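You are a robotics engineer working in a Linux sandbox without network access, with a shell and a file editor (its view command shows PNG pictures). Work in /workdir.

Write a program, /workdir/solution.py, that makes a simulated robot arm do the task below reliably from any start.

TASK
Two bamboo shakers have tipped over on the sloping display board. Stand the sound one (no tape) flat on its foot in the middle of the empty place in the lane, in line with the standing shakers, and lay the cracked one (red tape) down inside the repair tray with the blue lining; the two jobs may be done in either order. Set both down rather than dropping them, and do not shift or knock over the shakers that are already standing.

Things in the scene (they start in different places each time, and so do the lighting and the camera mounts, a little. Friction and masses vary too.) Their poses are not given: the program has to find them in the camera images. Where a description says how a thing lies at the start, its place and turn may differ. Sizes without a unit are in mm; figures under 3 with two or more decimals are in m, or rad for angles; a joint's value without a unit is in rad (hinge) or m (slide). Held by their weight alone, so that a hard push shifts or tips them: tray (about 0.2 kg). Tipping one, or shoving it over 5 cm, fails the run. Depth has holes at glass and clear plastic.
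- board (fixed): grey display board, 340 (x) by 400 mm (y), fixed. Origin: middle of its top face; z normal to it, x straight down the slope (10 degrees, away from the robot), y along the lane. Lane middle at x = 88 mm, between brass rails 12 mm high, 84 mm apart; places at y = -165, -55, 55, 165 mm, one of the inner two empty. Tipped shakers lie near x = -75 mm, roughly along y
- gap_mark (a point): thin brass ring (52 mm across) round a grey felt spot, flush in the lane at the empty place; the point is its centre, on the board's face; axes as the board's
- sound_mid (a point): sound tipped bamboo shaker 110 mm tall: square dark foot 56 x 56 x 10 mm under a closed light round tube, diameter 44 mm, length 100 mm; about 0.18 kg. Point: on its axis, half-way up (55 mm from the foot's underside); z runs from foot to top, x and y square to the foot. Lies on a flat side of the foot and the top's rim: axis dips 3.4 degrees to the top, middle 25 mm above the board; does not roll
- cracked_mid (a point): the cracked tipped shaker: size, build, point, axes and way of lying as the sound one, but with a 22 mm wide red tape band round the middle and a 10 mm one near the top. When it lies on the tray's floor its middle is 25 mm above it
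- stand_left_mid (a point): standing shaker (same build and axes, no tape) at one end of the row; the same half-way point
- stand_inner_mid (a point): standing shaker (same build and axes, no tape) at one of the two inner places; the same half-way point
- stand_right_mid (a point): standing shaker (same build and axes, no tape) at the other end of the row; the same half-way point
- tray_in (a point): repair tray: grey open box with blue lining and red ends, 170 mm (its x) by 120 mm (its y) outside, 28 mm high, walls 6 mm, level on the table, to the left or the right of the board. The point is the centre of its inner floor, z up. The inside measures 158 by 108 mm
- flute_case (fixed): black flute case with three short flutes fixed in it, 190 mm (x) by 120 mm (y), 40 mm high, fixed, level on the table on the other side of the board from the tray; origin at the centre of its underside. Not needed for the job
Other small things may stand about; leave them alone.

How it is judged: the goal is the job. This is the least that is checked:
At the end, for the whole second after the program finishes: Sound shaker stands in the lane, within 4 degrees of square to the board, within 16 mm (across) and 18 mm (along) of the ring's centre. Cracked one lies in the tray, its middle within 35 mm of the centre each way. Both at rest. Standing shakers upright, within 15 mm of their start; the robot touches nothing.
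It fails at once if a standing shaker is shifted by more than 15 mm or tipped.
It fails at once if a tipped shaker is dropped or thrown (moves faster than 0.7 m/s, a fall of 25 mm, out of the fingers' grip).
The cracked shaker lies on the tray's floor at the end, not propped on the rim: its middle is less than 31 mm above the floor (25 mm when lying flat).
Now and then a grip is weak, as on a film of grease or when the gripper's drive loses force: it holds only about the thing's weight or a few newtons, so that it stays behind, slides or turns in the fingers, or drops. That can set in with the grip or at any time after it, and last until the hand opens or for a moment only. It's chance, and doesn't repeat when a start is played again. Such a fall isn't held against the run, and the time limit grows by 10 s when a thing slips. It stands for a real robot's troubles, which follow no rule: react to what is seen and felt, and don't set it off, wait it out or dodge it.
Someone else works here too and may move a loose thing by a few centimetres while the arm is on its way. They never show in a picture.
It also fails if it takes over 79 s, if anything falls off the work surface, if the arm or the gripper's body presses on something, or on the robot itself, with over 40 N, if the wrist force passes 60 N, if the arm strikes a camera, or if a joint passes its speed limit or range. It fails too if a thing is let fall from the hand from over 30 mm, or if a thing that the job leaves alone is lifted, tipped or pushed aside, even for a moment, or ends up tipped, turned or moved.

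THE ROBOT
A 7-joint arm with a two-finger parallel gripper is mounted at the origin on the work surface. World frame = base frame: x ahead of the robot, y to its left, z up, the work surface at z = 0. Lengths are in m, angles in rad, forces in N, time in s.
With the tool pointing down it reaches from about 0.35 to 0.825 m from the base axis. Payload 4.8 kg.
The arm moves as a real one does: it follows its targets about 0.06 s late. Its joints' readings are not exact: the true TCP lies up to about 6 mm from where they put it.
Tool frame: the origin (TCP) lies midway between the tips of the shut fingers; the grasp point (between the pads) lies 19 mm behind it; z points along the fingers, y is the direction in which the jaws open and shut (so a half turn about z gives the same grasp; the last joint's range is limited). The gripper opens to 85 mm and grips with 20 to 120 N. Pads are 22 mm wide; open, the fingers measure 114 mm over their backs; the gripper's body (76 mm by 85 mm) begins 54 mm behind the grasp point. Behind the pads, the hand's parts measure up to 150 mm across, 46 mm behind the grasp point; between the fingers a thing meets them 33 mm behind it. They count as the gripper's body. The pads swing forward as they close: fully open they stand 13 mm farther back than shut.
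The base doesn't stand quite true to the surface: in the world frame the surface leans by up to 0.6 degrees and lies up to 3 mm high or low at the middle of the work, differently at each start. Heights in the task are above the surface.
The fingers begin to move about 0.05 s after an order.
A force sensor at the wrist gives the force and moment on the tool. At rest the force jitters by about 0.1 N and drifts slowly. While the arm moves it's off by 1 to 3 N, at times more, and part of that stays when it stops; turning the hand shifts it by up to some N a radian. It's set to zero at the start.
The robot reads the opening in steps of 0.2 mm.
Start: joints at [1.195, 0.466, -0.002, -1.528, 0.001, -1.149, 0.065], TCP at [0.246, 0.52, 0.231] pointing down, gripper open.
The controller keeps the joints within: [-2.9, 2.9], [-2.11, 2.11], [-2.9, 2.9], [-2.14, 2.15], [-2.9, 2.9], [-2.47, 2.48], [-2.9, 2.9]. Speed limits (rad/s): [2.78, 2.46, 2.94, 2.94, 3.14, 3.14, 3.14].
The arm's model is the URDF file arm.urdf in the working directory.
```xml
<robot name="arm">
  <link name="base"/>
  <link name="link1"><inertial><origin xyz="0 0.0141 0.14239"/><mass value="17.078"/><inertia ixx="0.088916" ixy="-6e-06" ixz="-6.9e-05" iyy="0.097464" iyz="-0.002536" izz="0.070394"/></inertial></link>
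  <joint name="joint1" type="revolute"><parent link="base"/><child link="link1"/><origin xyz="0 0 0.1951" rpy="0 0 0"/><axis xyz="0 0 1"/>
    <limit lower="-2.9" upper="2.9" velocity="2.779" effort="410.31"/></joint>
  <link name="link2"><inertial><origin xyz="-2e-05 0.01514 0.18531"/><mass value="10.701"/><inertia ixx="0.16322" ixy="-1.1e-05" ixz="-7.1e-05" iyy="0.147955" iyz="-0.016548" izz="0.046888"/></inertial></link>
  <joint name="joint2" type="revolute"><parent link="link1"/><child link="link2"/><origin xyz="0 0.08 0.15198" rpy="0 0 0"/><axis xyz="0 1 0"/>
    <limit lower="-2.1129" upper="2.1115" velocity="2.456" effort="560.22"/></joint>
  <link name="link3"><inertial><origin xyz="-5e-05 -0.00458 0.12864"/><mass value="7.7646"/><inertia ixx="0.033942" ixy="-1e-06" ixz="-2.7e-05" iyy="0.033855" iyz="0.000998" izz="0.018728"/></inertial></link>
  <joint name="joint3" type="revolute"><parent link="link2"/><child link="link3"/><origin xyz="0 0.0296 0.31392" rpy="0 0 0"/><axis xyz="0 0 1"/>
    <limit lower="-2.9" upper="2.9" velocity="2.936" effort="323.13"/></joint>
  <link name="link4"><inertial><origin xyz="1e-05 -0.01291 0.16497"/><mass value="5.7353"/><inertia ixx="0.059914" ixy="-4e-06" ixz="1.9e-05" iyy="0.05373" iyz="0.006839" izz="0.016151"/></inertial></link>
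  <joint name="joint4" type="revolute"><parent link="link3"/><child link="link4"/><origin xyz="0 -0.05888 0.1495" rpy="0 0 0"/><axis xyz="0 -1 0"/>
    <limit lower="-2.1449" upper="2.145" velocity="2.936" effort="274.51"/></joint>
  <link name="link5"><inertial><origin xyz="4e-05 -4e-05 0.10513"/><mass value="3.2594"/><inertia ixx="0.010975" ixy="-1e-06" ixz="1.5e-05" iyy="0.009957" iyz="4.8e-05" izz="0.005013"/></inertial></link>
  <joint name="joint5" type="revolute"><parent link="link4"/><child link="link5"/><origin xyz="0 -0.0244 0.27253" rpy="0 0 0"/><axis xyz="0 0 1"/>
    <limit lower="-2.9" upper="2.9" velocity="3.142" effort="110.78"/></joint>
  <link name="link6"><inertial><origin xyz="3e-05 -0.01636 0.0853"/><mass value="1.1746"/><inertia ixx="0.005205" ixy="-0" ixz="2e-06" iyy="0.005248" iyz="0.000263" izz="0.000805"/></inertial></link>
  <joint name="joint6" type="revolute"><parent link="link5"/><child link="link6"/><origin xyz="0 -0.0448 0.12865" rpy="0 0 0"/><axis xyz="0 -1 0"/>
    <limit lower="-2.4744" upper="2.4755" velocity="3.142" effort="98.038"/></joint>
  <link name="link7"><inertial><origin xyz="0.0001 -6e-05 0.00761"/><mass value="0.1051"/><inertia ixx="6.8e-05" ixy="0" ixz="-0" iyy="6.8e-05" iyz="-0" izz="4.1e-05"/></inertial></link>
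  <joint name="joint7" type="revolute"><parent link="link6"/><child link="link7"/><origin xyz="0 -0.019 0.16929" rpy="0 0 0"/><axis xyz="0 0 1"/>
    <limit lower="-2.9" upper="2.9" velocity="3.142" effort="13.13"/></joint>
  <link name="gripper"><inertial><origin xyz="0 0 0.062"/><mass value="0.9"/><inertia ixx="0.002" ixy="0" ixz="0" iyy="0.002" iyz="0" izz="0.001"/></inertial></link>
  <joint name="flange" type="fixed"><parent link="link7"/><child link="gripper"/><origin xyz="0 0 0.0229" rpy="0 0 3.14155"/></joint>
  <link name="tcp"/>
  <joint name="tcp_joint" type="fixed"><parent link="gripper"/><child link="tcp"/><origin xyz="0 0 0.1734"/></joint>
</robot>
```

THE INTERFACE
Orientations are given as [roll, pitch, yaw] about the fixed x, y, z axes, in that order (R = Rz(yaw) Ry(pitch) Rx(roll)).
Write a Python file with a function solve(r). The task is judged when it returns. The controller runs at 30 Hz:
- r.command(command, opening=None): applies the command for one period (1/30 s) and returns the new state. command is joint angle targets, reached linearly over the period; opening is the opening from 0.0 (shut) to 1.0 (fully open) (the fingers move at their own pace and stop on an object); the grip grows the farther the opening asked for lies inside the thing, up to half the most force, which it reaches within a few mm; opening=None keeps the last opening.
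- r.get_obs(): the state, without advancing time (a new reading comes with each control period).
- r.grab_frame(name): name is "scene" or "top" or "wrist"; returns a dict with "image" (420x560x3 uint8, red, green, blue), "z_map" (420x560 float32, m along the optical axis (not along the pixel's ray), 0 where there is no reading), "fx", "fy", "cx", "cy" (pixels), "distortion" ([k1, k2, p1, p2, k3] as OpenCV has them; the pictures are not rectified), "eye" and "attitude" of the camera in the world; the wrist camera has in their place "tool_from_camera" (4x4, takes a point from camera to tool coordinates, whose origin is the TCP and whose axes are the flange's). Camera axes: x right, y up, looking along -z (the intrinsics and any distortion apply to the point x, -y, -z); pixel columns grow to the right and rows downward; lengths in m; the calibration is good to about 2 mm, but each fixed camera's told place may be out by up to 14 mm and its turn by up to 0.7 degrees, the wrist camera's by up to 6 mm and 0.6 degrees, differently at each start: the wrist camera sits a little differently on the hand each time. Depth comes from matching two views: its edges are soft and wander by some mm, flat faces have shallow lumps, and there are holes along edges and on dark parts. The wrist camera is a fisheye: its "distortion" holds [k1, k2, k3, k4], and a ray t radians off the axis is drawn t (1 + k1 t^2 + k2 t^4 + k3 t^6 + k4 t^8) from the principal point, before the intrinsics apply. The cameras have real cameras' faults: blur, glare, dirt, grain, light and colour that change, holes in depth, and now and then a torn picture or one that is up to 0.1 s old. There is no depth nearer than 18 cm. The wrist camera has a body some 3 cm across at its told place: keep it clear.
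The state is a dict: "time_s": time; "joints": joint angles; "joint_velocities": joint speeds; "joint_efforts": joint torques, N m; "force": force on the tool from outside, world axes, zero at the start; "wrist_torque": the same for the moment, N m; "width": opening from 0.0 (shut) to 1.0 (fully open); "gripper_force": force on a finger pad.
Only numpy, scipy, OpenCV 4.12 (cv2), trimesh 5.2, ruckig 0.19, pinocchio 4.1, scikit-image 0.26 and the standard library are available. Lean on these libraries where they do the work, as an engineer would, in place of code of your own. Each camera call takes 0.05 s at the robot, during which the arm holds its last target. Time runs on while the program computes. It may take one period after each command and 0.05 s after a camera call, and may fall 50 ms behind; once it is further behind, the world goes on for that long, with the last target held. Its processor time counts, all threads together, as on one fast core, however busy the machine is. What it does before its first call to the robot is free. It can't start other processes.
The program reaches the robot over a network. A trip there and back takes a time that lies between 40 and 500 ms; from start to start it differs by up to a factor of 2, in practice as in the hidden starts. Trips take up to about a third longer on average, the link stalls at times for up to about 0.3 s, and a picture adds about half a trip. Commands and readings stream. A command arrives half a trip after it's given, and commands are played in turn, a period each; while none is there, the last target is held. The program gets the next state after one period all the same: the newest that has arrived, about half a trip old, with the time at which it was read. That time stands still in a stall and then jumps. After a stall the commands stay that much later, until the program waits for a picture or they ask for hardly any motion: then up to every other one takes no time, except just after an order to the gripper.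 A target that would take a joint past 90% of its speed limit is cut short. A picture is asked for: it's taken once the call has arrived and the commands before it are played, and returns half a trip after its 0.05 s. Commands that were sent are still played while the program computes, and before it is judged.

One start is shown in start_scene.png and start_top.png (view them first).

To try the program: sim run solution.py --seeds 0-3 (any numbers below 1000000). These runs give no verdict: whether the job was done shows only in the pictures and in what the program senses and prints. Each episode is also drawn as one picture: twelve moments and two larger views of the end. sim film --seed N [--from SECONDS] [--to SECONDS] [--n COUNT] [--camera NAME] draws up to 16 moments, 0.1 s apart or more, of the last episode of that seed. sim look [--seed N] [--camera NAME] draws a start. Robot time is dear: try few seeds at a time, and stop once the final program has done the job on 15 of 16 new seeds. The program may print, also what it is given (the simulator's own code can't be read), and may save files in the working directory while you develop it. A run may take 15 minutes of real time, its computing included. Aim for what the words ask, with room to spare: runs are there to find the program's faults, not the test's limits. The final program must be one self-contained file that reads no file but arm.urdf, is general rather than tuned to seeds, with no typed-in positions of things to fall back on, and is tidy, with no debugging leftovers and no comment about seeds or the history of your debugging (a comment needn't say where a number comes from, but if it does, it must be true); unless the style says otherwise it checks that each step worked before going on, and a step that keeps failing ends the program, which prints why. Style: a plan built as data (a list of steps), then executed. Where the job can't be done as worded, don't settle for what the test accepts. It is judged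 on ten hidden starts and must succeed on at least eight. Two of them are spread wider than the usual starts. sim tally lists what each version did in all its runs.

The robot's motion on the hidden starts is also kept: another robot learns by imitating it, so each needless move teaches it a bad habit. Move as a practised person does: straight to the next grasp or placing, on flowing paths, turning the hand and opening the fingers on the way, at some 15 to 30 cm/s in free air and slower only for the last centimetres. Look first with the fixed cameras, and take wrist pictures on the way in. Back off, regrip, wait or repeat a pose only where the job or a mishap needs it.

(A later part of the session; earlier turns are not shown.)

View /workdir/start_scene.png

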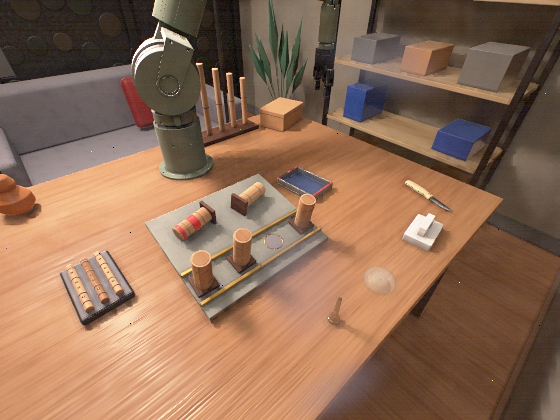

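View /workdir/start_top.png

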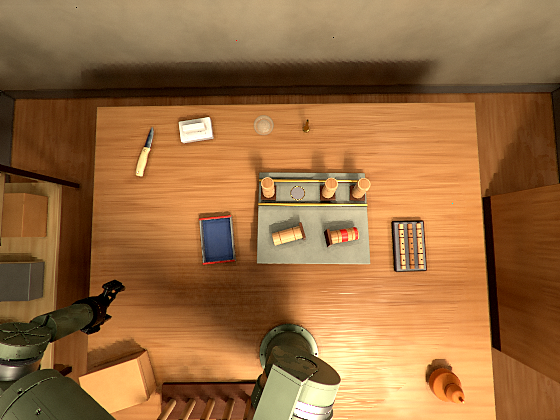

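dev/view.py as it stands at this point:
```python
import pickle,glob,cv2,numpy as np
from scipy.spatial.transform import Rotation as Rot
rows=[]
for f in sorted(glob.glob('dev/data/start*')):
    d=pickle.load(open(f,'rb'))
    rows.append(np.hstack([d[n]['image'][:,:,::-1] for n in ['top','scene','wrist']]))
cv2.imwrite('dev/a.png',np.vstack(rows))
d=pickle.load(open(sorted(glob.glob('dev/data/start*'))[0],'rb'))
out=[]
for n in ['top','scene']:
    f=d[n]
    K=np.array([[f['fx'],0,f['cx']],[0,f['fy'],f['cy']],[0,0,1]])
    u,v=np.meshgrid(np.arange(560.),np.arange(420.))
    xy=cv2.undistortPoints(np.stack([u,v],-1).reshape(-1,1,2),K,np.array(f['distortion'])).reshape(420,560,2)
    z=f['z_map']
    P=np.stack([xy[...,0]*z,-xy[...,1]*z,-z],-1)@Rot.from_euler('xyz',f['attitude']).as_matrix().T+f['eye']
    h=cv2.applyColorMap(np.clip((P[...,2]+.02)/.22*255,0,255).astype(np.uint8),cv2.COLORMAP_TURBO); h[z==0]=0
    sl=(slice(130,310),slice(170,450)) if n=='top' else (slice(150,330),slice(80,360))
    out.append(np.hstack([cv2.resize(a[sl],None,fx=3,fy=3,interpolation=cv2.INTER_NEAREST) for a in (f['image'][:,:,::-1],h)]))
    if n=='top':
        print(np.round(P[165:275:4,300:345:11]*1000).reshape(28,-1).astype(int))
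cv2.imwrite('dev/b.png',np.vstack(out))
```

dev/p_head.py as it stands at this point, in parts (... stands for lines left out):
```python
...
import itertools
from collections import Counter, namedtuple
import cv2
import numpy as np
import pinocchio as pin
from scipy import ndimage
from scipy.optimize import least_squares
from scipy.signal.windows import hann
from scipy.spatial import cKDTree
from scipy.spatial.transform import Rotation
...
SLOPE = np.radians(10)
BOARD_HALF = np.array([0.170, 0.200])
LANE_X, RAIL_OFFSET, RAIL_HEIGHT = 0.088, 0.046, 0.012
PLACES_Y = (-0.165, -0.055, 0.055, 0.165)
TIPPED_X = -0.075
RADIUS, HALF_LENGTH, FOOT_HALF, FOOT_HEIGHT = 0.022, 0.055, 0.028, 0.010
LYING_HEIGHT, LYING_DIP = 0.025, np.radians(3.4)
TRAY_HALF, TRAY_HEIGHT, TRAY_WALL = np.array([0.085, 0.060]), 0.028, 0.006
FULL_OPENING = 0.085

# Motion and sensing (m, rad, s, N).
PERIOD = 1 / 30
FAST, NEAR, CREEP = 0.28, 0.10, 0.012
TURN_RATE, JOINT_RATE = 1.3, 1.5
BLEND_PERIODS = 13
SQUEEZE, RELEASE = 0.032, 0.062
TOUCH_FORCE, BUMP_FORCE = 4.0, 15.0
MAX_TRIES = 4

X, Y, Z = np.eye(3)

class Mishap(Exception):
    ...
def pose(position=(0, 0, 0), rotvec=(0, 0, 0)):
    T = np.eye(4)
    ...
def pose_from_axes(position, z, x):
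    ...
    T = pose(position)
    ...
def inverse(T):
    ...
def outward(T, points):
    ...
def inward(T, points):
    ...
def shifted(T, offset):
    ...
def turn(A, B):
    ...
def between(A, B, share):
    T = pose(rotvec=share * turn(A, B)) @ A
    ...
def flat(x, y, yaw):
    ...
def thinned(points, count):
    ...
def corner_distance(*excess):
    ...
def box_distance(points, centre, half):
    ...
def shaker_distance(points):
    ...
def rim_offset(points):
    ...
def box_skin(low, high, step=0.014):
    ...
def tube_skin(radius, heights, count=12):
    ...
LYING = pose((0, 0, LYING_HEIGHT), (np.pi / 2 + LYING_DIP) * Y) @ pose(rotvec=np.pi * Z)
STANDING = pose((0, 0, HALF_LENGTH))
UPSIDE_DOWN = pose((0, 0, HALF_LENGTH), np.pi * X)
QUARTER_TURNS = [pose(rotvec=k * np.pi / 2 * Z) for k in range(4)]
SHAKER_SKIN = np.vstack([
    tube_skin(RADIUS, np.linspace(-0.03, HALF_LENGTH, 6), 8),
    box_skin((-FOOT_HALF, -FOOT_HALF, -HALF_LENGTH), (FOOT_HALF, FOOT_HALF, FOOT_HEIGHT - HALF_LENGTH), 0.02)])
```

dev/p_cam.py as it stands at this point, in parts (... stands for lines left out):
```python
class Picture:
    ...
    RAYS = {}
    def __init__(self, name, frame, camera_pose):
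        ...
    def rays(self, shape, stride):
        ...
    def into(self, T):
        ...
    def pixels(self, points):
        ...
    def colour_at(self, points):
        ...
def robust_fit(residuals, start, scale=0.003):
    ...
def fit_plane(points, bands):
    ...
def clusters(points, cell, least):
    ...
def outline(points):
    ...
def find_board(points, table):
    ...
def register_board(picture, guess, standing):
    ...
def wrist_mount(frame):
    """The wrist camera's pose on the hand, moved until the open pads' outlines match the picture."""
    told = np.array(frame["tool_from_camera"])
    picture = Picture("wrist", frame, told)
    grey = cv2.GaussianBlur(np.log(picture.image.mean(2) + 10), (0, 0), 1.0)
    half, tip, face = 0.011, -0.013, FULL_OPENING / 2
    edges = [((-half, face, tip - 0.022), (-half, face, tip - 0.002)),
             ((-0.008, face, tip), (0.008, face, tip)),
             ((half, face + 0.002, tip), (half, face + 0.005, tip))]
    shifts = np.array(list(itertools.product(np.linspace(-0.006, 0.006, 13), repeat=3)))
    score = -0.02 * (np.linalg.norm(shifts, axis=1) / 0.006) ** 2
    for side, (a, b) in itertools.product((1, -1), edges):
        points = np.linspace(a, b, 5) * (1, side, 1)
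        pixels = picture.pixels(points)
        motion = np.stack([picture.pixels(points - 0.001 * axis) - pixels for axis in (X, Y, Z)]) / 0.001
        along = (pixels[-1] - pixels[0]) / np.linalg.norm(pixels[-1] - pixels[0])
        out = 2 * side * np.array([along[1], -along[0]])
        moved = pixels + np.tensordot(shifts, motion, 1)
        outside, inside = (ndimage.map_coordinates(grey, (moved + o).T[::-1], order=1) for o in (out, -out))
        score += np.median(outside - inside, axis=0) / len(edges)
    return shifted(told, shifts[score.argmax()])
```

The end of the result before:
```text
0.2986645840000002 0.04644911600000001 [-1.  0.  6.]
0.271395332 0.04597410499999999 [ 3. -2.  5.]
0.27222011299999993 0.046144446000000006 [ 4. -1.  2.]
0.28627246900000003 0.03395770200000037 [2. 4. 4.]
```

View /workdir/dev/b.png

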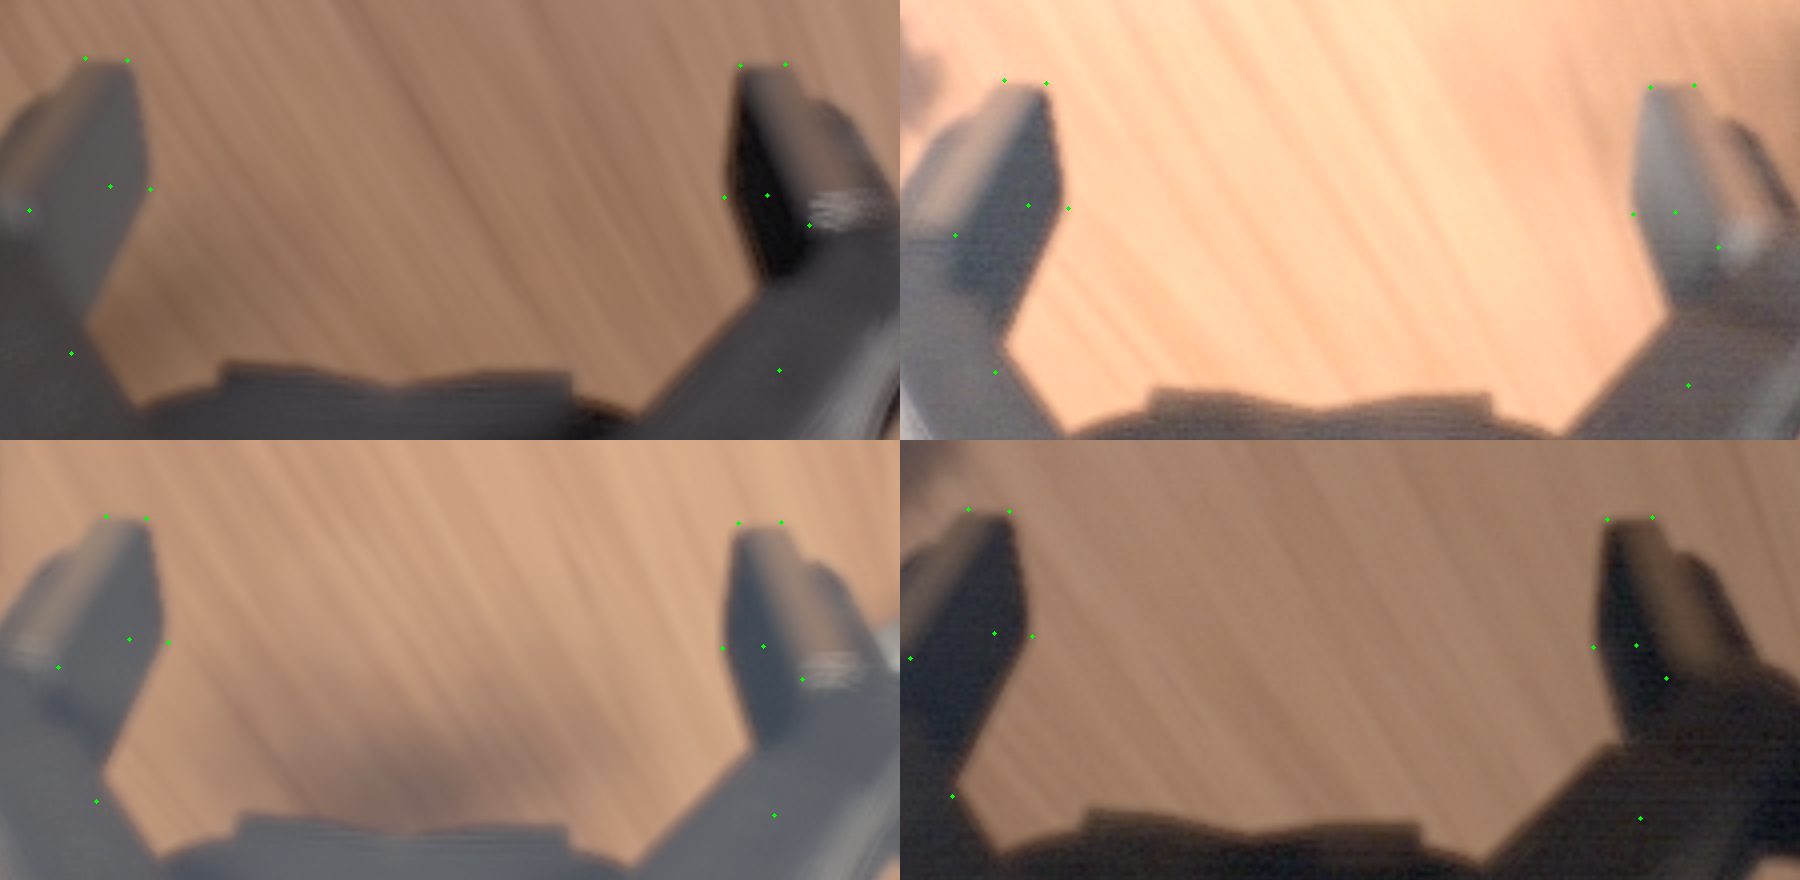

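```bash
cd /workdir; cat >> dev/p_world.py <<'E'


def fit_held(points, picture, tool, expected):
    """The held shaker's pose in the tool frame. Between the pads it can only slide and pivot."""
    points = inward(tool, points)
    x, y, z = points.T
    on_fingers = (np.abs(y) > 0.012) & (np.abs(x) < 0.02) & (z < 0.008)
    points = thinned(points[(np.abs(y) < 0.04) & (z > -0.045) & (np.hypot(x, z + 0.015) < 0.12) & ~on_fingers], 300)
    if len(points) < 40:
        raise Mishap("the held shaker is not in the picture")

    def refine(start):
        def moved(p):
            return shifted(pose(rotvec=p[3] * Y) @ shifted(start, -start[:3, 3]), start[:3, 3] + p[:3])
        fit = robust_fit(lambda p: np.r_[shaker_distance(inward(moved(p), points)), 0.2 * p[:3]], np.zeros(4))
        return np.log(fit.cost) - foot_darkness(picture, tool @ moved(fit.x)), np.median(np.abs(fit.fun)), moved(fit.x)

    fits = [refine(expected)]
    if fits[0][1] > 0.002 or np.linalg.norm(turn(expected, fits[0][2])) > 0.1:
        centre = np.median(points, axis=0) * (1, 0, 1)
        ax, az = np.linalg.eigh(np.cov(points[:, ::2].T))[1][:, 1]
        pivot = np.arctan2(ax, az) - np.arctan2(expected[0, 2], expected[2, 2])
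        fits += [refine(pose(centre, (pivot + half) * Y) @ shifted(expected, -expected[:3, 3])) for half in (0, np.pi)]
    _, misfit, held = min(fits, key=lambda entry: entry[0])
    if misfit > 0.005:
        raise Mishap("the held shaker does not match the picture")
    return held
E
cat > dev/p_arm.py <<'E'


# ---------------------------------------------------------------------------------- the arm

class Kinematics:
    def __init__(self):
        self.model = pin.buildModelFromUrdf("arm.urdf")
        self.data, self.tcp = self.model.createData(), self.model.getFrameId("tcp")
        self.limit = np.minimum(self.model.upperPositionLimit, -self.model.lowerPositionLimit) - 0.04

    def forward(self, q):
        pin.framesForwardKinematics(self.model, self.data, q)
        return self.data.oMf[self.tcp].homogeneous

    def reach(self, goal, q):
        """Joints near q for a tool pose, or None. The spare joint eases off the limits."""
        weights = np.array([1000, 1000, 1000, 300, 300, 300])
        for count in range(12):
            now = self.forward(q)
            error = weights * np.r_[goal[:3, 3] - now[:3, 3], turn(now, goal)]
            if count and np.abs(error).max() < 0.2:
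                return q if np.all(np.abs(q) < self.limit) else None
            jacobian = weights[:, None] * pin.computeFrameJacobian(self.model, self.data, q, self.tcp, pin.LOCAL_WORLD_ALIGNED)
            beyond = q - np.clip(q, 0.2 - self.limit, self.limit - 0.2)
            stiffness = 60.0 * (beyond != 0)
            pull = stiffness * beyond
            stiffness[2] += 0.5
            pull[2] += 0.5 * q[2]
            step = np.linalg.solve(jacobian.T @ jacobian + np.diag(stiffness + 2.0),
                                   jacobian.T @ error - (pull if count < 3 else 0))
            q = q + step * min(1, 0.3 / np.abs(step).max())
        return None

    def line(self, q, goal, stride=0.02):
        """Joints along the straight way from q to a tool pose, or None."""
        start = self.forward(q)
        count = int(max(np.linalg.norm((goal - start)[:3, 3]), 0.2 * np.linalg.norm(turn(start, goal))) / stride) + 1
        path = []
        for k in range(1, count + 1):
            q = self.reach(between(start, goal, k / count), q)
            if q is None:
                return None
            path.append(q)
        return path

    def trajectory(self, q, legs):
        """Joint targets, one a period, through legs of (tool pose, speed) with the corners rounded."""
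        knots, times = [q], [0.0]
        for goal, speed in legs:
            start, path = self.forward(knots[-1]), self.line(knots[-1], goal)
            if path is None:
                return None
            duration = max(np.linalg.norm((goal - start)[:3, 3]) / speed, np.linalg.norm(turn(start, goal)) / TURN_RATE)
            for q in path:
                times.append(times[-1] + max(duration / len(path), np.abs(q - knots[-1]).max() / JOINT_RATE, 1e-4))
                knots.append(q)
        ticks = np.arange(1 - BLEND_PERIODS, np.ceil(times[-1] / PERIOD) + BLEND_PERIODS) * PERIOD
        window = hann(BLEND_PERIODS + 2)[1:-1]
        return np.stack([np.convolve(np.interp(ticks, times, joint), window / window.sum(), "valid")
                         for joint in np.array(knots).T], 1)[1:]


def hand_skin(opening):
    """Points on the hand, its camera and the wrist, in the tool frame."""
    half, tip = opening / 2, -0.013 * (opening / FULL_OPENING) ** 2.5
    finger = np.vstack([box_skin((-0.011, half, tip - 0.018), (0.011, half + 0.009, tip)),
                        box_skin((-0.012, half, -0.055), (0.012, half + 0.0145, tip - 0.018), 0.02),
                        box_skin((-0.018, 0.01, -0.10), (0.018, 0.055 + half / 2.1, -0.06), 0.022)])
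    return np.vstack([finger, finger * (1, -1, 1),
                      box_skin((-0.038, -0.0425, -0.17), (0.038, 0.0425, -0.073), 0.022),
                      box_skin((0.061, -0.009, -0.161), (0.097, 0.027, -0.125), 0.018),
                      tube_skin(0.055, np.linspace(-0.19, -0.34, 6))])


class Robot:
    """The streaming link to the arm, the gripper and the cameras."""

    def __init__(self, link):
        self.kinematics = Kinematics()
        self.link = link
        self.state = link.get_obs()
        self.q = np.array(self.state["joints"])
        self.opening = FULL_OPENING

    @property
    def width(self):
        return self.state["width"] * FULL_OPENING

    def tick(self, q=None):
        self.q = self.q if q is None else q
        self.state = self.link.command(self.q, self.opening / FULL_OPENING)

    def wait(self, done, seconds):
        """Hold still until done() or until the robot's own clock has run that long."""
        end = self.state["time_s"] + seconds
        while not done() and self.state["time_s"] < end:
            self.tick()
        return done()

    def follow(self, trajectory, watch=None):
        """Play a trajectory. If watch raises a Mishap, brake along the path and pass it on."""
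        for k, q in enumerate(trajectory):
            self.tick(q)
            try:
                if watch:
                    watch()
            except Mishap:
                for place in k + np.cumsum(np.linspace(0.85, 0, 7)):
                    self.tick(np.array([np.interp(place, range(len(trajectory)), joint) for joint in trajectory.T]))
                raise

    def feel(self, trajectory, threshold):
        """Play a trajectory until the hand meets something; return the way back from there, or None.

        threshold(k) is the rise in force along the way that counts as meeting something at target k.
        The targets never run far ahead of the last reading, so that a late reading cannot do harm.
        """
        places = np.array([self.kinematics.forward(q)[:3, 3] for q in trajectory])
        forces, k = [], 0
        for _ in range(len(trajectory) + 60):
            at = self.kinematics.forward(np.array(self.state["joints"]))[:3, 3]
            reached = np.linalg.norm(places[:k + 1] - at, axis=1).argmin()
            forces.append(self.state["force"][2])
            if forces[-1] - np.median(forces[-14:-3] or forces) > threshold(reached):
                return trajectory[max(reached - 1, 0):k + 1][::-1]
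            if reached >= len(trajectory) - 5:
                break
            if k < len(trajectory) - 1 and k - reached < 12:
                k += 1
            self.tick(trajectory[k])
        return None

    def frame(self, name):
        frame = self.link.grab_frame(name)
        self.state = self.link.get_obs()
        return frame
E
cat > dev/p_job.py <<'E'


# ---------------------------------------------------------------------------------- the job

GOALS = {"cracked": "tray", "sound": "lane"}
Grasp = namedtuple("Grasp", "tool opening")
Step = namedtuple("Step", "action shaker")


def grasps():
    """(cost, grasp) pairs; a grasp holds the tool's pose in the shaker's frame.

    A square grasp at the middle is for carrying a shaker lying down. A grasp that leans over the top
    lets the hand stay above the board both when the shaker lies and when it stands.
    """
    for degrees, height, cost in ((0, -0.003, 0), (52, 0.031, 0.5), (47, 0.031, 1.5), (58, 0.031, 2), (25, 0, 2.5), (-25, 0, 2.5)):
        lean = np.radians(degrees)
        along = -np.cos(lean) * X - np.sin(lean) * Z
        for roll, camera_side, opening in itertools.product(QUARTER_TURNS, (Z, -Z), (FULL_OPENING, RELEASE)):
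            tool = roll @ pose_from_axes(height * Z + 0.014 * along, along, camera_side)
            yield cost + 3 * (opening < FULL_OPENING), Grasp(tool, opening)


class Job:
    """The state of the work, and the steps that a plan is made of. Poses are in the board's frame."""

    def __init__(self, link):
        self.grasps = list(grasps())
        self.skins = {opening: hand_skin(opening) for opening in (FULL_OPENING, RELEASE, 2 * RADIUS)}
        self.robot = Robot(link)
        self.kinematics = self.robot.kinematics
        self.scene = self.mount = self.grasp = self.goal = self.target = None
        self.held = self.in_hand = None
        self.placed, self.lost = set(), set()

    # ------------------------------------------------------------------ looking

    def tool(self, q=None):
        return inverse(self.scene.board) @ self.kinematics.forward(self.robot.q if q is None else q)

    def hand(self):
        return outward(self.tool(), self.skins[min(self.skins, key=lambda opening: abs(opening - self.robot.width))])

    def fixed_picture(self, name):
        frame = self.robot.frame(name)
        camera = pose(frame["eye"], Rotation.from_euler("xyz", frame["attitude"]).as_rotvec())
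        picture = Picture(name, frame, camera)
        return picture.into(self.scene.views[name]) if self.scene else picture

    def wrist_picture(self):
        """A wrist picture, which also brings the board's pose up to date if it shows enough of it."""
        frame = self.robot.frame("wrist")
        picture = Picture("wrist", frame, self.kinematics.forward(np.array(self.robot.state["joints"])) @ self.mount)
        try:
            self.scene.board = register_board(picture, self.scene.board, self.scene.standing)
        except Mishap as mishap:
            print(f"keeping the board's last pose: {mishap}")
        return picture.into(self.scene.board)

    @staticmethod
    def twice(look):
        """Look again if a picture was bad."""
        try:
            return look()
        except Mishap:
            return look()

    # ------------------------------------------------------------------ planning

    def up(self, T):
        return self.scene.support(T[:3, 3])[:3, 2]

    def targets(self, goal):
        """The poses in which a shaker may be set down at a goal."""
        if goal == "lane":
            rests = [flat(*self.scene.gap, 0) @ STANDING]
        elif goal == "tray":
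            rests = [self.scene.tray @ flat(0, 0, yaw) @ LYING for yaw in (0, np.pi)]
        else:
            rests = [flat(TIPPED_X + 0.01, y, side * 1.3) @ LYING for y in (-0.1, 0, 0.1) for side in (1, -1)]
        return [rest @ roll for rest in rests for roll in QUARTER_TURNS]

    def room(self, name, tool, opening):
        return self.scene.clearance(outward(tool, self.skins[opening]), without=[name]).min()

    def can_set_down(self, name, target, tool, goal):
        return (tool[:3, 2] @ self.up(target) < -0.45 and self.room(name, tool, RELEASE) > 0.003
                and (goal != "board" or self.scene.clearance(outward(target, SHAKER_SKIN) + 0.03 * Z, [name]).min() > 0.025))

    def reachable(self, q, tool):
        path = self.kinematics.line(q, self.scene.board @ tool, stride=0.08)
        return path and path[-1]

    def choose_grasp(self, name):
        """Choose the grasp and the pose to set the shaker down in, with as little turning as can be.

        If no grasp leads to the shaker's goal, it is first laid down on the board in a better pose.
        """
        shaker, now = self.scene.shakers[name], self.tool()
        down = -self.up(shaker)
        for goal in (GOALS[name], "board"):
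            options = []
            targets = self.targets(goal)
            for index, (cost, grasp) in enumerate(self.grasps):
                pick = shaker @ grasp.tool
                if pick[:3, 2] @ down > 0.45:
                    cost += 0.3 * np.linalg.norm(turn(now, pick))
                    options += [(cost + 0.3 * np.linalg.norm(turn(shaker, target)) + np.linalg.norm((target - shaker)[:3, 3])
                                 - 0.3 * (target @ grasp.tool)[0, 0], index, target)
                                for target in targets if target[2, :3] @ grasp.tool[:3, 2] < -0.4]
            picks = {}
            for _, index, target in sorted(options, key=lambda option: option[0]):
                grasp = self.grasps[index][1]
                pick, place = shaker @ grasp.tool, target @ grasp.tool
                if picks.get(index, True) is None or not self.can_set_down(name, target, place, goal):
                    continue
                if index not in picks:
                    free = self.room(name, pick, grasp.opening) > 0.003
                    q = self.reachable(self.robot.q, self.hover(pick)) if free else None
                    picks[index] = None if q is None else self.reachable(q, pick)
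                if picks[index] is not None and self.reachable(picks[index], shifted(place, 0.04 * Z)) is not None:
                    self.grasp, self.goal, self.target = grasp, goal, target
                    return
        raise Mishap(f"the hand cannot get at the {name} shaker")

    def choose_target(self, name):
        """Choose the pose to set the held shaker down in, for the way it sits in the hand."""
        now, tool_in_shaker = self.tool(), inverse(self.in_hand)
        for goal in dict.fromkeys((self.goal, "board")):
            for target in sorted(self.targets(goal), key=lambda T: np.linalg.norm(turn(now, T @ tool_in_shaker))
                                 + np.linalg.norm((T - now)[:3, 3])):
                place = target @ tool_in_shaker
                if self.can_set_down(name, target, place, goal) and self.reachable(self.robot.q, place) is not None:
                    self.goal, self.target = goal, target
                    return
        hanging = now @ self.in_hand
        hanging[:2, 3] = TIPPED_X, np.clip(hanging[1, 3], -0.1, 0.1)
        self.goal, self.target = "board", shifted(hanging, -outward(hanging, SHAKER_SKIN)[:, 2].min() * Z)

    def hover(self, pick):
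        """The pose on the way in from which the wrist camera has depth on the whole shaker."""
        lean = np.linalg.norm(np.cross(pick[:3, 2], self.up(pick)))
        return shifted(pick, 0.075 * self.up(pick) - (0.02 + 0.05 * lean) * pick[:3, 2])

    def ready(self):
        """The pose on the way to the target in which the hold is checked."""
        offset = {"lane": np.array([-0.085, 0, 0.032]), "tray": 0.085 * self.scene.tray[:3, 2], "board": 0.05 * Z}
        return shifted(self.target @ inverse(self.in_hand), offset[self.goal])

    def route(self, goal, lift=0.0, final=()):
        """A trajectory that lifts, goes to the goal clear of everything, and ends with the final legs."""
        start, skin = self.tool(), self.skins[2 * RADIUS if self.held else self.robot.opening]
        bodies = [skin] + ([outward(self.in_hand, SHAKER_SKIN)] if self.held else [])

        def clear(body, tools):
            room = self.scene.clearance(np.vstack([outward(T, body) for T in tools]), [self.held])
            room = room.reshape(len(tools), -1).min(1)
            needed = 0.012
            for end in (0, -1):
                away = np.array([np.linalg.norm((T - tools[end])[:3, 3]) for T in tools])
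                needed = np.minimum(needed, room[end] - 0.004 + 0.3 * np.maximum(away - 0.03, 0))
            return np.all(room >= needed)

        for first, last in ((0, 0), (0.03, 0), (0.03, 0.03), (0.08, 0), (0.08, 0.07), (0.14, 0.13)):
            stops = [start]
            if lift + first:
                stops.append(shifted(start, (lift + first) * self.up(start)))
            if last:
                stops.append(shifted(goal, last * self.up(goal)))
            stops.append(goal)
            tools = [between(A, B, share) for A, B in zip(stops, stops[1:])
                     for share in np.linspace(0, 1, 2 + int(np.linalg.norm((B - A)[:3, 3]) / 0.03 + np.linalg.norm(turn(A, B)) / 0.3))]
            if all(clear(body, tools) for body in bodies):
                legs = [(T, FAST) for T in stops[1:]] + list(final)
                trajectory = self.kinematics.trajectory(self.robot.q, [(self.scene.board @ T, speed) for T, speed in legs])
                if trajectory is not None:
                    return trajectory
        raise Mishap("there is no clear way for the arm")

    # ------------------------------------------------------------------ moving

    def travel(self, goal, lift=0.0, opening=None):
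        """Go to a pose, minding the held shaker, or setting the opening once the hand is on its way."""
        start = self.kinematics.forward(self.robot.q)[:3, 3]

        def watch():
            if self.held:
                self.check_grip()
            elif opening and np.linalg.norm(self.kinematics.forward(self.robot.q)[:3, 3] - start) > lift:
                self.robot.opening = opening

        self.robot.follow(self.route(goal, lift), watch)

    def check_grip(self):
        if self.robot.width < 2 * RADIUS - 0.007:
            name, self.held = self.held, None
            self.scene.shakers[name] = self.tool() @ self.in_hand
            self.lost.add(name)
            self.robot.opening = FULL_OPENING
            raise Mishap(f"the {name} shaker slipped out of the fingers")

    def let_go(self, opening):
        self.robot.opening = opening
        if not self.robot.wait(lambda: self.robot.width > 2 * RADIUS + 0.006, 2.0):
            raise Mishap("the fingers do not open")

    def lift_needed(self):
        """How far the hand should go straight up before it goes anywhere else."""
        return 0.05 if self.scene.clearance(self.hand(), [self.held]).min() < 0.035 else 0.0

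    # ------------------------------------------------------------------ steps

    def survey(self, _):
        top, side = self.fixed_picture("top"), self.fixed_picture("scene")
        self.mount = wrist_mount(self.robot.frame("wrist"))
        self.scene = Scene(top, side)

    def search(self, name):
        """Find a shaker that has fallen or is not where it was, moving the arm out of the view if need be."""
        def look():
            pictures = [self.fixed_picture(camera) for camera in ("top", "scene")]
            self.scene.find_shaker(name, pictures, self.hand(), within=0.6)

        try:
            look()
        except Mishap:
            now = self.kinematics.forward(self.robot.q)
            bearing = 0.75 * (1 if now[1, 3] > -0.15 else -1) - np.arctan2(now[1, 3], now[0, 3])
            aside = pose(rotvec=bearing * Z) @ now
            aside[2, 3] = 0.28
            self.travel(inverse(self.scene.board) @ aside, self.lift_needed())
            look()
        self.lost.discard(name)

    def approach(self, name):
        self.choose_grasp(name)
        self.travel(self.hover(self.scene.shakers[name] @ self.grasp.tool), self.lift_needed(), self.grasp.opening)

    def aim(self, name):
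        self.lost.add(name)
        self.twice(lambda: self.scene.find_shaker(name, [self.wrist_picture()], self.hand(), within=0.13))
        self.lost.discard(name)
        self.choose_grasp(name)

    def grip(self, name):
        robot, pick = self.robot, self.scene.shakers[name] @ self.grasp.tool
        robot.opening = self.grasp.opening
        above = shifted(pick, 0.04 * self.up(pick) - 0.01 * pick[:3, 2])
        back = robot.feel(self.route(above, final=[(pick, NEAR)]), lambda k: BUMP_FORCE)
        if back is not None:
            robot.follow(back[::2])
            raise Mishap("the hand met something on the way down")
        robot.opening = SQUEEZE
        widths = []

        def shut():
            widths.append((robot.state["time_s"], robot.width))
            earlier = [width for time, width in widths if time < widths[-1][0] - 0.08]
            return bool(earlier) and earlier[-1] - robot.width < 0.0005 and robot.width < self.grasp.opening - 0.004

        robot.wait(shut, 2.0)
        if abs(robot.width - 2 * RADIUS) > 0.005:
            width = robot.width
            self.let_go(self.grasp.opening)
            raise Mishap(f"the fingers closed to {1000 * width:.0f} mm, which is not the tube")
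        self.held, self.in_hand = name, inverse(self.grasp.tool)

    def carry(self, _):
        self.travel(self.ready(), 0.055 if self.lift_needed() else 0.0)

    def check_hold(self, name):
        """See how the shaker sits in the hand and where the tray is now, and set the target by that."""
        def look_at_tray():
            self.scene.tray = self.scene.fit_tray(self.wrist_picture(), self.scene.tray)

        def look_at_hand():
            picture = self.fixed_picture("scene")
            self.check_grip()
            points = picture.points[np.linalg.norm(picture.points - self.tool()[:3, 3], axis=1) < 0.15]
            return fit_held(points[self.scene.clearance(points, [name]) > 0.01], picture, self.tool(), self.in_hand)

        if self.goal == "tray":
            self.twice(look_at_tray)
        seen = self.twice(look_at_hand)
        shift, pivot = (seen - self.in_hand)[:3, 3], np.linalg.norm(turn(self.in_hand, seen))
        print("HELD", name, np.round(shift * 1000, 1), np.degrees(turn(self.in_hand, seen))[1].round(1))
        if pivot > 0.12 or np.linalg.norm(shift) > 0.012:
            print(f"the {name} shaker has moved in the fingers: {1000 * np.linalg.norm(shift):.0f} mm, {np.degrees(pivot):.0f} degrees")
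            self.in_hand = seen
        self.choose_target(name)

    def set_down(self, name):
        robot, up = self.robot, self.up(self.target)
        place = self.target @ inverse(self.in_hand)
        trajectory = self.route(shifted(place, 0.03 * up),
                                final=[(shifted(place, 0.008 * up), 0.06), (shifted(place, -0.012 * up), CREEP)])
        heights = [(self.tool(q) - place)[:3, 3] @ up for q in trajectory]

        def threshold(k):
            self.check_grip()
            return TOUCH_FORCE if heights[k] < 0.012 else BUMP_FORCE

        back = robot.feel(trajectory, threshold)
        if back is not None:
            robot.follow(back[::-4][::-1])
        height = (self.tool() - place)[:3, 3] @ up
        print("TOUCH", back is not None, round(height * 1000, 1))
        if height > 0.011:
            raise Mishap(f"the {name} shaker met something {1000 * height:.0f} mm above its place")
        self.let_go(RELEASE)
        self.held, self.scene.shakers[name] = None, self.target
        if self.goal == "board":
            raise Mishap(f"the {name} shaker had to be laid down for a fresh grip")
        self.placed.add(name)

    def withdraw(self, _):
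        if self.lift_needed():
            self.travel(shifted(self.tool(), 0.10 * self.up(self.tool())))

    def inspect(self, _):
        pictures = [self.fixed_picture(camera) for camera in ("top", "scene")]
        for name in GOALS:
            self.lost.add(name)
            self.placed.discard(name)
            self.scene.find_shaker(name, pictures, self.hand(), within=0.1)
            self.lost.discard(name)
            print("END", name, (inward(self.scene.tray, self.scene.shakers[name][:3, 3]) if name == "cracked" else self.scene.shakers[name][:3, 3] - [*self.scene.gap, 0]).round(4), self.scene.shakers[name][:3, 2].round(2))
            self.placed.add(name)


def make_plan(job):
    """The steps that are left to do, from the state of the work."""
    if job.scene is None:
        return [Step(Job.survey, None)]
    plan = [Step(Job.search, name) for name in job.lost]
    for name in sorted(set(GOALS) - job.placed, key=lambda name: (name != job.held, name)):
        if name != job.held:
            plan += [Step(Job.approach, name), Step(Job.aim, name), Step(Job.grip, name)]
        plan += [Step(Job.carry, name), Step(Job.check_hold, name), Step(Job.set_down, name)]
    return plan + [Step(Job.withdraw, None), Step(Job.inspect, None)]


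def solve(r):
    job, failures = Job(r), Counter()
    while True:
        try:
            for step in make_plan(job):
                print(f"{job.robot.state['time_s']:5.1f} s  {step.action.__name__} {step.shaker or ''}")
                step.action(job, step.shaker)
        except Mishap as mishap:
            failures[step] += 1
            print(f"         {step.action.__name__} failed: {mishap}")
            if failures[step] >= MAX_TRIES:
                print(f"stopping: {step.action.__name__} has failed {MAX_TRIES} times")
                return
        else:
            if step.action is Job.inspect:
                print("done: the sound shaker stands in the lane and the cracked one lies in the tray")
                return
E
cat > dev/rec_tail.py <<'E'


import pickle, os, time, traceback
_solve = solve
class Rec:
    def __init__(s, r): s.r=r; s.log=[]; s.t=None
    def _c(s):
        return time.process_time()-s.t if s.t else 0
    def command(s,q,o=None):
        c=s._c(); st=s.r.command(q,o); s.log.append(('cmd',np.array(q),o,st,c)); s.t=time.process_time(); return st
    def get_obs(s):
        st=s.r.get_obs(); s.log.append(('obs',st)); return st
    def grab_frame(s,n):
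        c=s._c(); f=s.r.grab_frame(n); s.log.append(('frame',n,f,c)); s.t=time.process_time(); return f
def solve(r):
    rec=Rec(r)
    try: _solve(rec)
    except Exception: print(traceback.format_exc())
    f=[e for e in rec.log if e[0]=='frame'][0][2]
    n='dev/data/run_%d_%d.pkl'%(time.time()%100000,abs(f['eye'][1])*1e5)
    print('saved',n)
    pickle.dump(rec.log,open(n,'wb'))
E
cat > dev/build.sh <<'E'
cd /workdir; cat dev/p_head.py dev/p_cam.py dev/p_world.py dev/p_arm.py dev/p_job.py > solution.py; cat solution.py dev/rec_tail.py > dev/rec.py
E
sed -i 's/^BLEND_PERIODS = 13/BLEND_PERIODS = 15/' dev/p_head.py
sed -i 's/    return shifted(told, shifts\[score.argmax()\])/    return shifted(told, shifts[score.argmax()] * Y)/' dev/p_cam.py
sh dev/build.sh
cat > dev/t3.py <<'E'
# offline dry run of the planner on saved first looks
import pickle,glob,time,sys
sys.path.insert(0,'.')
from solution import *
np.set_printoptions(precision=2,suppress=True,linewidth=200)
class Fake:
    def __init__(s,d): s.d=d; s.st=dict(d['obs']); s.qs=[]
    def get_obs(s): return s.st
    def grab_frame(s,n): return s.d[n]
    def command(s,q,o):
        s.st=dict(s.st,joints=np.array(q),time_s=s.st['time_s']+1/30,width=max(o,.044/.085),force=np.zeros(3)); s.qs.append(q); return s.st
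if __name__=='__main__':
  for f in sorted(glob.glob('dev/data/start*')):
    r=Fake(pickle.load(open(f,'rb'))); j=Job(r); j.survey(None)
    for n in ('cracked','sound'):
        for a in (j.approach,j.choose_grasp,j.grip,j.carry,j.choose_target,j.set_down):
            t=time.process_time(); a(n); print(n,a.__name__,'cpu %.0f'%((time.process_time()-t)*1e3),'t %.1f'%r.st['time_s'],j.robot.q,j.goal,j.tool()[:3,2],'room %.0f'%(1e3*j.room(n,j.tool(),RELEASE)))
    print(np.abs(np.diff(r.qs,axis=0)).max(0)*30)
E
python dev/t3.py
```

```text
cracked approach cpu 33 t 2.7 [-0.06  0.49 -0.   -1.68  0.05 -1.12 -1.37] tray [ 0.02  0.06 -1.  ] room 100
cracked choose_grasp cpu 14 t 2.7 [-0.06  0.49 -0.   -1.68  0.05 -1.12 -1.37] tray [ 0.02  0.06 -1.  ] room 100
cracked grip cpu 14 t 3.8 [-0.06  0.6  -0.   -1.79  0.06 -0.9  -1.38] tray [ 0.02  0.06 -1.  ] room 17
cracked carry cpu 34 t 6.4 [ 0.79  0.71 -0.04 -1.51 -0.03 -0.87  0.71] tray [ 0.23  0.   -0.97] room 81
cracked choose_target cpu 1 t 6.4 [ 0.79  0.71 -0.04 -1.51 -0.03 -0.87  0.71] tray [ 0.23  0.   -0.97] room 81
TOUCH False -11.9
cracked set_down cpu 4 t 8.9 [ 0.78  0.85 -0.02 -1.55 -0.06 -0.69  0.74] tray [ 0.23  0.   -0.97] room 5
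sound approach cpu 9 t 10.8 [ 1.    0.83 -0.14 -1.58 -0.6  -1.43  2.34] lane [ 0.25 -0.78 -0.57] room 119
sound choose_grasp cpu 4 t 10.8 [ 1.    0.83 -0.14 -1.58 -0.6  -1.43  2.34] lane [ 0.25 -0.78 -0.57] room 119
sound grip cpu 2 t 12.0 [ 0.89  0.92 -0.05 -1.73 -0.72 -1.24  2.52] lane [ 0.25 -0.78 -0.57] room 10
sound carry cpu 4 t 14.0 [-0.21  0.71  0.11 -1.44  0.58 -1.3   1.23] lane [ 0.    0.62 -0.79] room 50
sound choose_target cpu 1 t 14.0 [-0.21  0.71  0.11 -1.44  0.58 -1.3   1.23] lane [ 0.    0.62 -0.79] room 50
TOUCH False -12.0
sound set_down cpu 4 t 16.7 [-0.15  0.93  0.04 -1.17  0.61 -1.35  1.24] lane [ 0.    0.62 -0.79] room 5
[0.96 0.61 0.51 0.88 1.27 0.86 1.5 ]
cracked approach cpu 34 t 3.0 [-0.22  0.54  0.01 -1.55  0.03 -1.25 -1.97] tray [-0.01  0.06 -1.  ] room 94
cracked choose_grasp cpu 3 t 3.0 [-0.22  0.54  0.01 -1.55  0.03 -1.25 -1.97] tray [-0.01  0.06 -1.  ] room 94
cracked grip cpu 14 t 4.1 [-0.21  0.64 -0.   -1.67  0.05 -1.03 -1.99] tray [-0.01  0.06 -1.  ] room 17
cracked carry cpu 55 t 6.8 [ 0.69  0.51 -0.05 -1.82 -0.01 -0.77  0.74] tray [ 0.23 -0.   -0.97] room 81
cracked choose_target cpu 1 t 6.8 [ 0.69  0.51 -0.05 -1.82 -0.01 -0.77  0.74] tray [ 0.23 -0.   -0.97] room 81
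TOUCH False -11.9
cracked set_down cpu 4 t 9.4 [ 0.67  0.66 -0.02 -1.88 -0.03 -0.55  0.77] tray [ 0.23 -0.   -0.97] room 5
sound approach cpu 9 t 11.2 [ 0.82  0.75 -0.12 -1.66 -0.65 -1.39  2.29] lane [ 0.26 -0.78 -0.57] room 119
sound choose_grasp cpu 4 t 11.2 [ 0.82  0.75 -0.12 -1.66 -0.65 -1.39  2.29] lane [ 0.26 -0.78 -0.57] room 119
sound grip cpu 2 t 12.4 [ 0.71  0.86 -0.04 -1.82 -0.78 -1.19  2.49] lane [ 0.26 -0.78 -0.57] room 10
sound carry cpu 4 t 14.4 [-0.37  0.75  0.11 -1.33  0.56 -1.41  1.23] lane [ 0.    0.62 -0.79] room 50
sound choose_target cpu 1 t 14.4 [-0.37  0.75  0.11 -1.33  0.56 -1.41  1.23] lane [ 0.    0.62 -0.79] room 50
TOUCH False -12.0
sound set_down cpu 4 t 17.1 [-0.3   0.98  0.04 -1.05  0.59 -1.46  1.26] lane [ 0.    0.62 -0.79] room 5
[0.93 0.54 0.47 0.93 1.25 0.91 1.5 ]
cracked approach cpu 47 t 3.1 [-0.34  0.44 -0.03 -1.75  0.04 -1.14 -2.03] tray [-0.01  0.06 -1.  ] room 98
cracked choose_grasp cpu 4 t 3.1 [-0.34  0.44 -0.03 -1.75  0.04 -1.14 -2.03] tray [-0.01  0.06 -1.  ] room 98
cracked grip cpu 13 t 4.2 [-0.35  0.56 -0.01 -1.87  0.04 -0.91 -2.03] tray [-0.01  0.06 -1.  ] room 17
cracked carry cpu 64 t 6.8 [ 1.08  0.57 -0.56 -1.92  0.42 -0.7   0.22] tray [ 0.23  0.01 -0.97] room 69
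cracked choose_target cpu 1 t 6.8 [ 1.08  0.57 -0.56 -1.92  0.42 -0.7   0.22] tray [ 0.23  0.01 -0.97] room 69
TOUCH False -11.9
cracked set_down cpu 4 t 9.4 [ 1.05  0.8  -0.56 -1.92  0.74 -0.56 -0.07] tray [ 0.23  0.01 -0.97] room 5
sound approach cpu 8 t 11.6 [ 0.95  0.69 -0.22 -1.84 -0.58 -1.29  2.37] lane [ 0.27 -0.78 -0.57] room 119
sound choose_grasp cpu 3 t 11.6 [ 0.95  0.69 -0.22 -1.84 -0.58 -1.29  2.37] lane [ 0.27 -0.78 -0.57] room 119
sound grip cpu 2 t 12.8 [ 1.01  0.93 -0.37 -1.92 -0.52 -0.96  2.4 ] lane [ 0.27 -0.78 -0.57] room 10
sound carry cpu 5 t 15.1 [-0.11  1.02  0.14 -0.97 -0.02 -1.98  0.13] lane [-0.62 -0.   -0.79] room 49
sound choose_target cpu 1 t 15.1 [-0.11  1.02  0.14 -0.97 -0.02 -1.98  0.13] lane [-0.62 -0.   -0.79] room 49
TOUCH False -11.9
sound set_down cpu 4 t 17.9 [-0.07  1.35  0.1  -0.44 -0.02 -2.18  0.1 ] lane [-0.62  0.   -0.79] room 24
[1.49 0.79 1.08 1.45 1.02 1.2  1.5 ]
cracked approach cpu 34 t 3.0 [-0.17  0.6   0.01 -1.5   0.01 -1.22 -1.61] tray [ 0.01  0.06 -1.  ] room 98
cracked choose_grasp cpu 3 t 3.0 [-0.17  0.6   0.01 -1.5   0.01 -1.22 -1.61] tray [ 0.01  0.06 -1.  ] room 98
cracked grip cpu 14 t 4.1 [-0.17  0.69 -0.   -1.62  0.02 -1.   -1.63] tray [ 0.01  0.06 -1.  ] room 17
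cracked carry cpu 59 t 6.5 [ 0.63  0.66 -0.06 -1.6   0.02 -0.84  0.51] tray [ 0.23 -0.   -0.97] room 81
cracked choose_target cpu 1 t 6.5 [ 0.63  0.66 -0.06 -1.6   0.02 -0.84  0.51] tray [ 0.23 -0.   -0.97] room 81
TOUCH False -11.9
cracked set_down cpu 4 t 9.1 [ 0.61  0.8  -0.02 -1.64 -0.01 -0.65  0.54] tray [ 0.23 -0.   -0.97] room 5
sound approach cpu 8 t 11.0 [ 0.94  0.75 -0.17 -1.74 -0.69 -1.28  2.29] lane [ 0.24 -0.79 -0.57] room 119
sound choose_grasp cpu 3 t 11.0 [ 0.94  0.75 -0.17 -1.74 -0.69 -1.28  2.29] lane [ 0.24 -0.79 -0.57] room 119
sound grip cpu 2 t 12.2 [ 0.8   0.87 -0.06 -1.89 -0.86 -1.1   2.52] lane [ 0.24 -0.79 -0.57] room 10
sound carry cpu 4 t 14.1 [-0.29  0.82  0.12 -1.24  0.5  -1.47  1.18] lane [ 0.    0.62 -0.79] room 50
sound choose_target cpu 1 t 14.1 [-0.29  0.82  0.12 -1.24  0.5  -1.47  1.18] lane [ 0.    0.62 -0.79] room 50
TOUCH False -12.0
sound set_down cpu 4 t 16.8 [-0.21  1.06  0.05 -0.93  0.55 -1.54  1.22] lane [-0.    0.62 -0.79] room 5
[0.95 0.57 0.55 0.99 1.29 0.91 1.5 ]
```

```bash
cd /workdir; python - <<'E'
import re
s=open('dev/p_job.py').read()
s=s.replace('''            yield cost + 3 * (opening < FULL_OPENING), Grasp(tool, opening)''','''            camera_near_row = degrees > 45 and camera_side[2] < 0
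            yield cost + 2 * camera_near_row + 3 * (opening < FULL_OPENING), Grasp(tool, opening)''')
s=s.replace('''                                 - 0.3 * (target @ grasp.tool)[0, 0], index, target)''','''                                 - 0.2 * (goal == "tray") * (target @ grasp.tool)[0, 0], index, target)''')
open('dev/p_job.py','w').write(s)
s=open('dev/p_arm.py').read()
s=s.replace("0.2 - self.limit, self.limit - 0.2","0.12 - self.limit, self.limit - 0.12")
open('dev/p_arm.py','w').write(s)
E
sh dev/build.sh; python dev/t3.py | grep -e "sound grip" -e "set_down"; sim run dev/rec.py --seeds 0
```

```text
cracked set_down cpu 4 t 8.9 [ 0.78  0.85 -0.02 -1.55 -0.06 -0.69  0.74] tray [ 0.23  0.   -0.97] room 5
sound grip cpu 2 t 12.4 [ 0.87  0.91 -0.01 -1.74 -0.74 -1.25 -0.6 ] lane [ 0.25 -0.78 -0.57] room 10
sound set_down cpu 4 t 17.1 [-0.15  0.93  0.04 -1.17  0.61 -1.35 -1.9 ] lane [ 0.    0.62 -0.79] room 10
cracked set_down cpu 4 t 9.4 [ 0.67  0.66 -0.02 -1.88 -0.03 -0.55  0.77] tray [ 0.23 -0.   -0.97] room 5
sound grip cpu 2 t 12.9 [ 0.69  0.85 -0.01 -1.83 -0.8  -1.2  -0.64] lane [ 0.26 -0.78 -0.57] room 10
sound set_down cpu 4 t 17.6 [-0.3   0.98  0.04 -1.05  0.59 -1.46 -1.88] lane [ 0.    0.62 -0.79] room 10
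cracked set_down cpu 4 t 9.4 [ 0.92  0.7  -0.36 -2.    0.47 -0.46  0.16] tray [ 0.23  0.01 -0.97] room 5
sound grip cpu 2 t 12.8 [ 0.83  0.83 -0.14 -1.99 -0.71 -1.06 -0.57] lane [ 0.27 -0.78 -0.57] room 10
sound set_down cpu 4 t 17.4 [-0.41  0.86  0.05 -1.32  0.59 -1.35 -2.02] lane [ 0.    0.62 -0.79] room 10
cracked set_down cpu 4 t 9.1 [ 0.61  0.8  -0.02 -1.64 -0.01 -0.65  0.54] tray [ 0.23 -0.   -0.97] room 5
sound grip cpu 2 t 12.6 [ 0.77  0.86 -0.02 -1.9  -0.89 -1.12 -0.6 ] lane [ 0.24 -0.79 -0.57] room 10
sound set_down cpu 4 t 17.3 [-0.21  1.06  0.05 -0.93  0.55 -1.54 -1.93] lane [-0.    0.62 -0.79] room 10
seed 0: stopped at 11.46 s: the force at the wrist passed 60 N (11.46 s, 0.09 s of it while the program computed)
  peaks (forces smoothed over 0.04 s; joint_speed as a share of its limit): {'wrist_N': 60.5, 'joint_speed': 0.47}
  printed:
      0.0 s  survey 
      0.7 s  approach cracked
      3.8 s  aim cracked
    keeping the board's last pose: too few of the standing shakers are in the picture
      4.1 s  grip cracked
      5.8 s  carry cracked
      8.5 s  check_hold cracked
    keeping the board's last pose: too few of the standing shakers are in the picture
    HELD cracked [ 4.5 -5.2 -7.4] -0.5
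      9.0 s  set_down cracked
seed 0 drawn, picture: /workdir/pics/film_5_0.png
1 run
```

View /workdir/pics/film_5_0.png

```bash
cd /workdir; ls dev/data; sim film --seed 0 --from 3.5 --to 11.5 --n 12 --camera wrist
```

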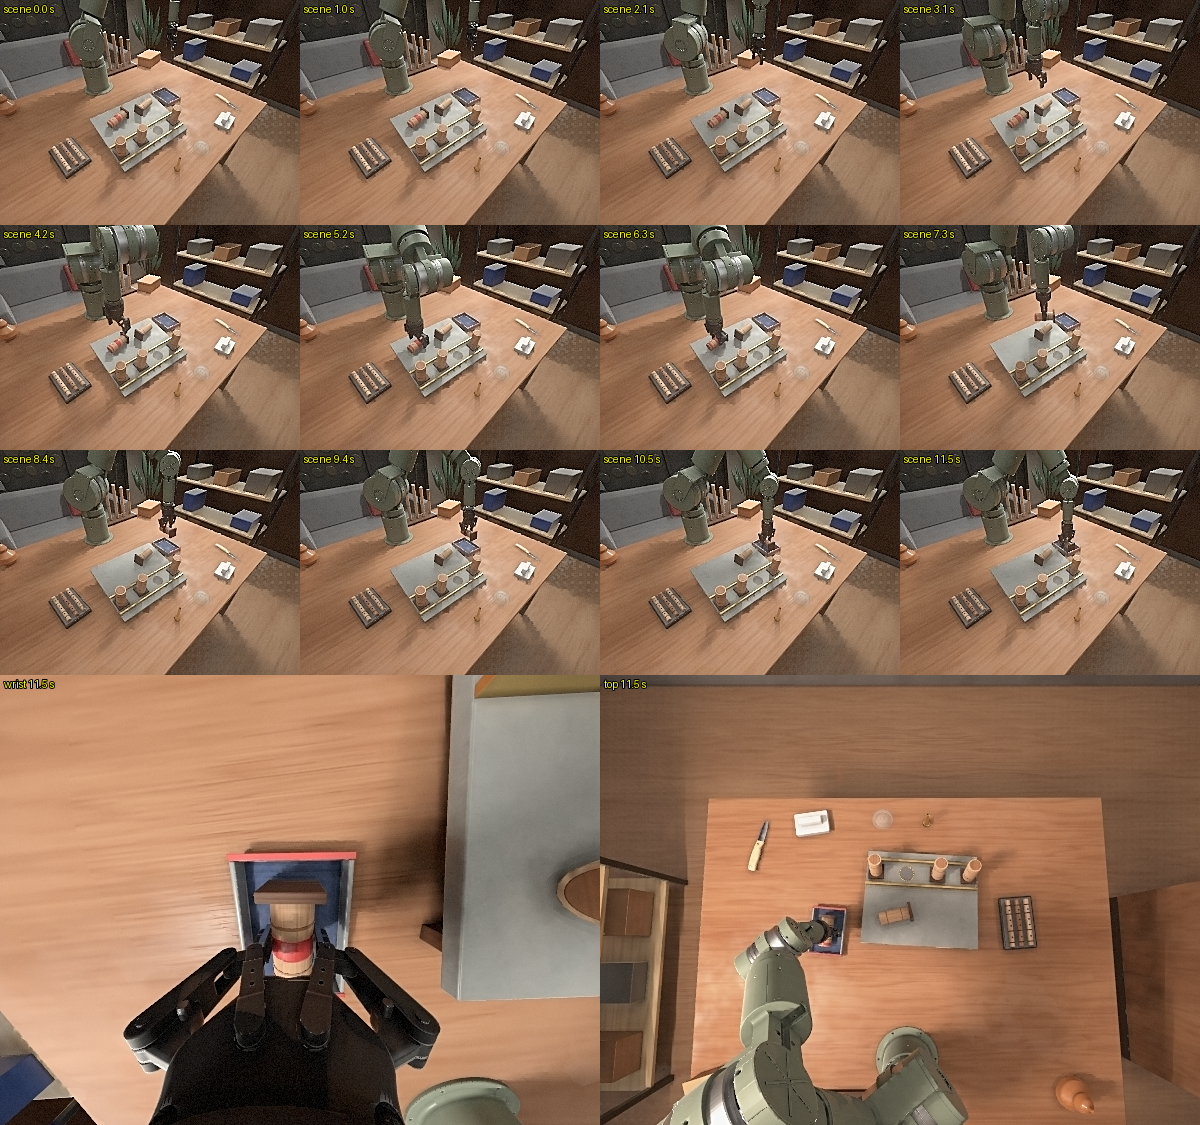

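```text
start0_975.pkl
start1_971.pkl
start2_972.pkl
start3_973.pkl
picture: /workdir/pics/part_0_0.png
```

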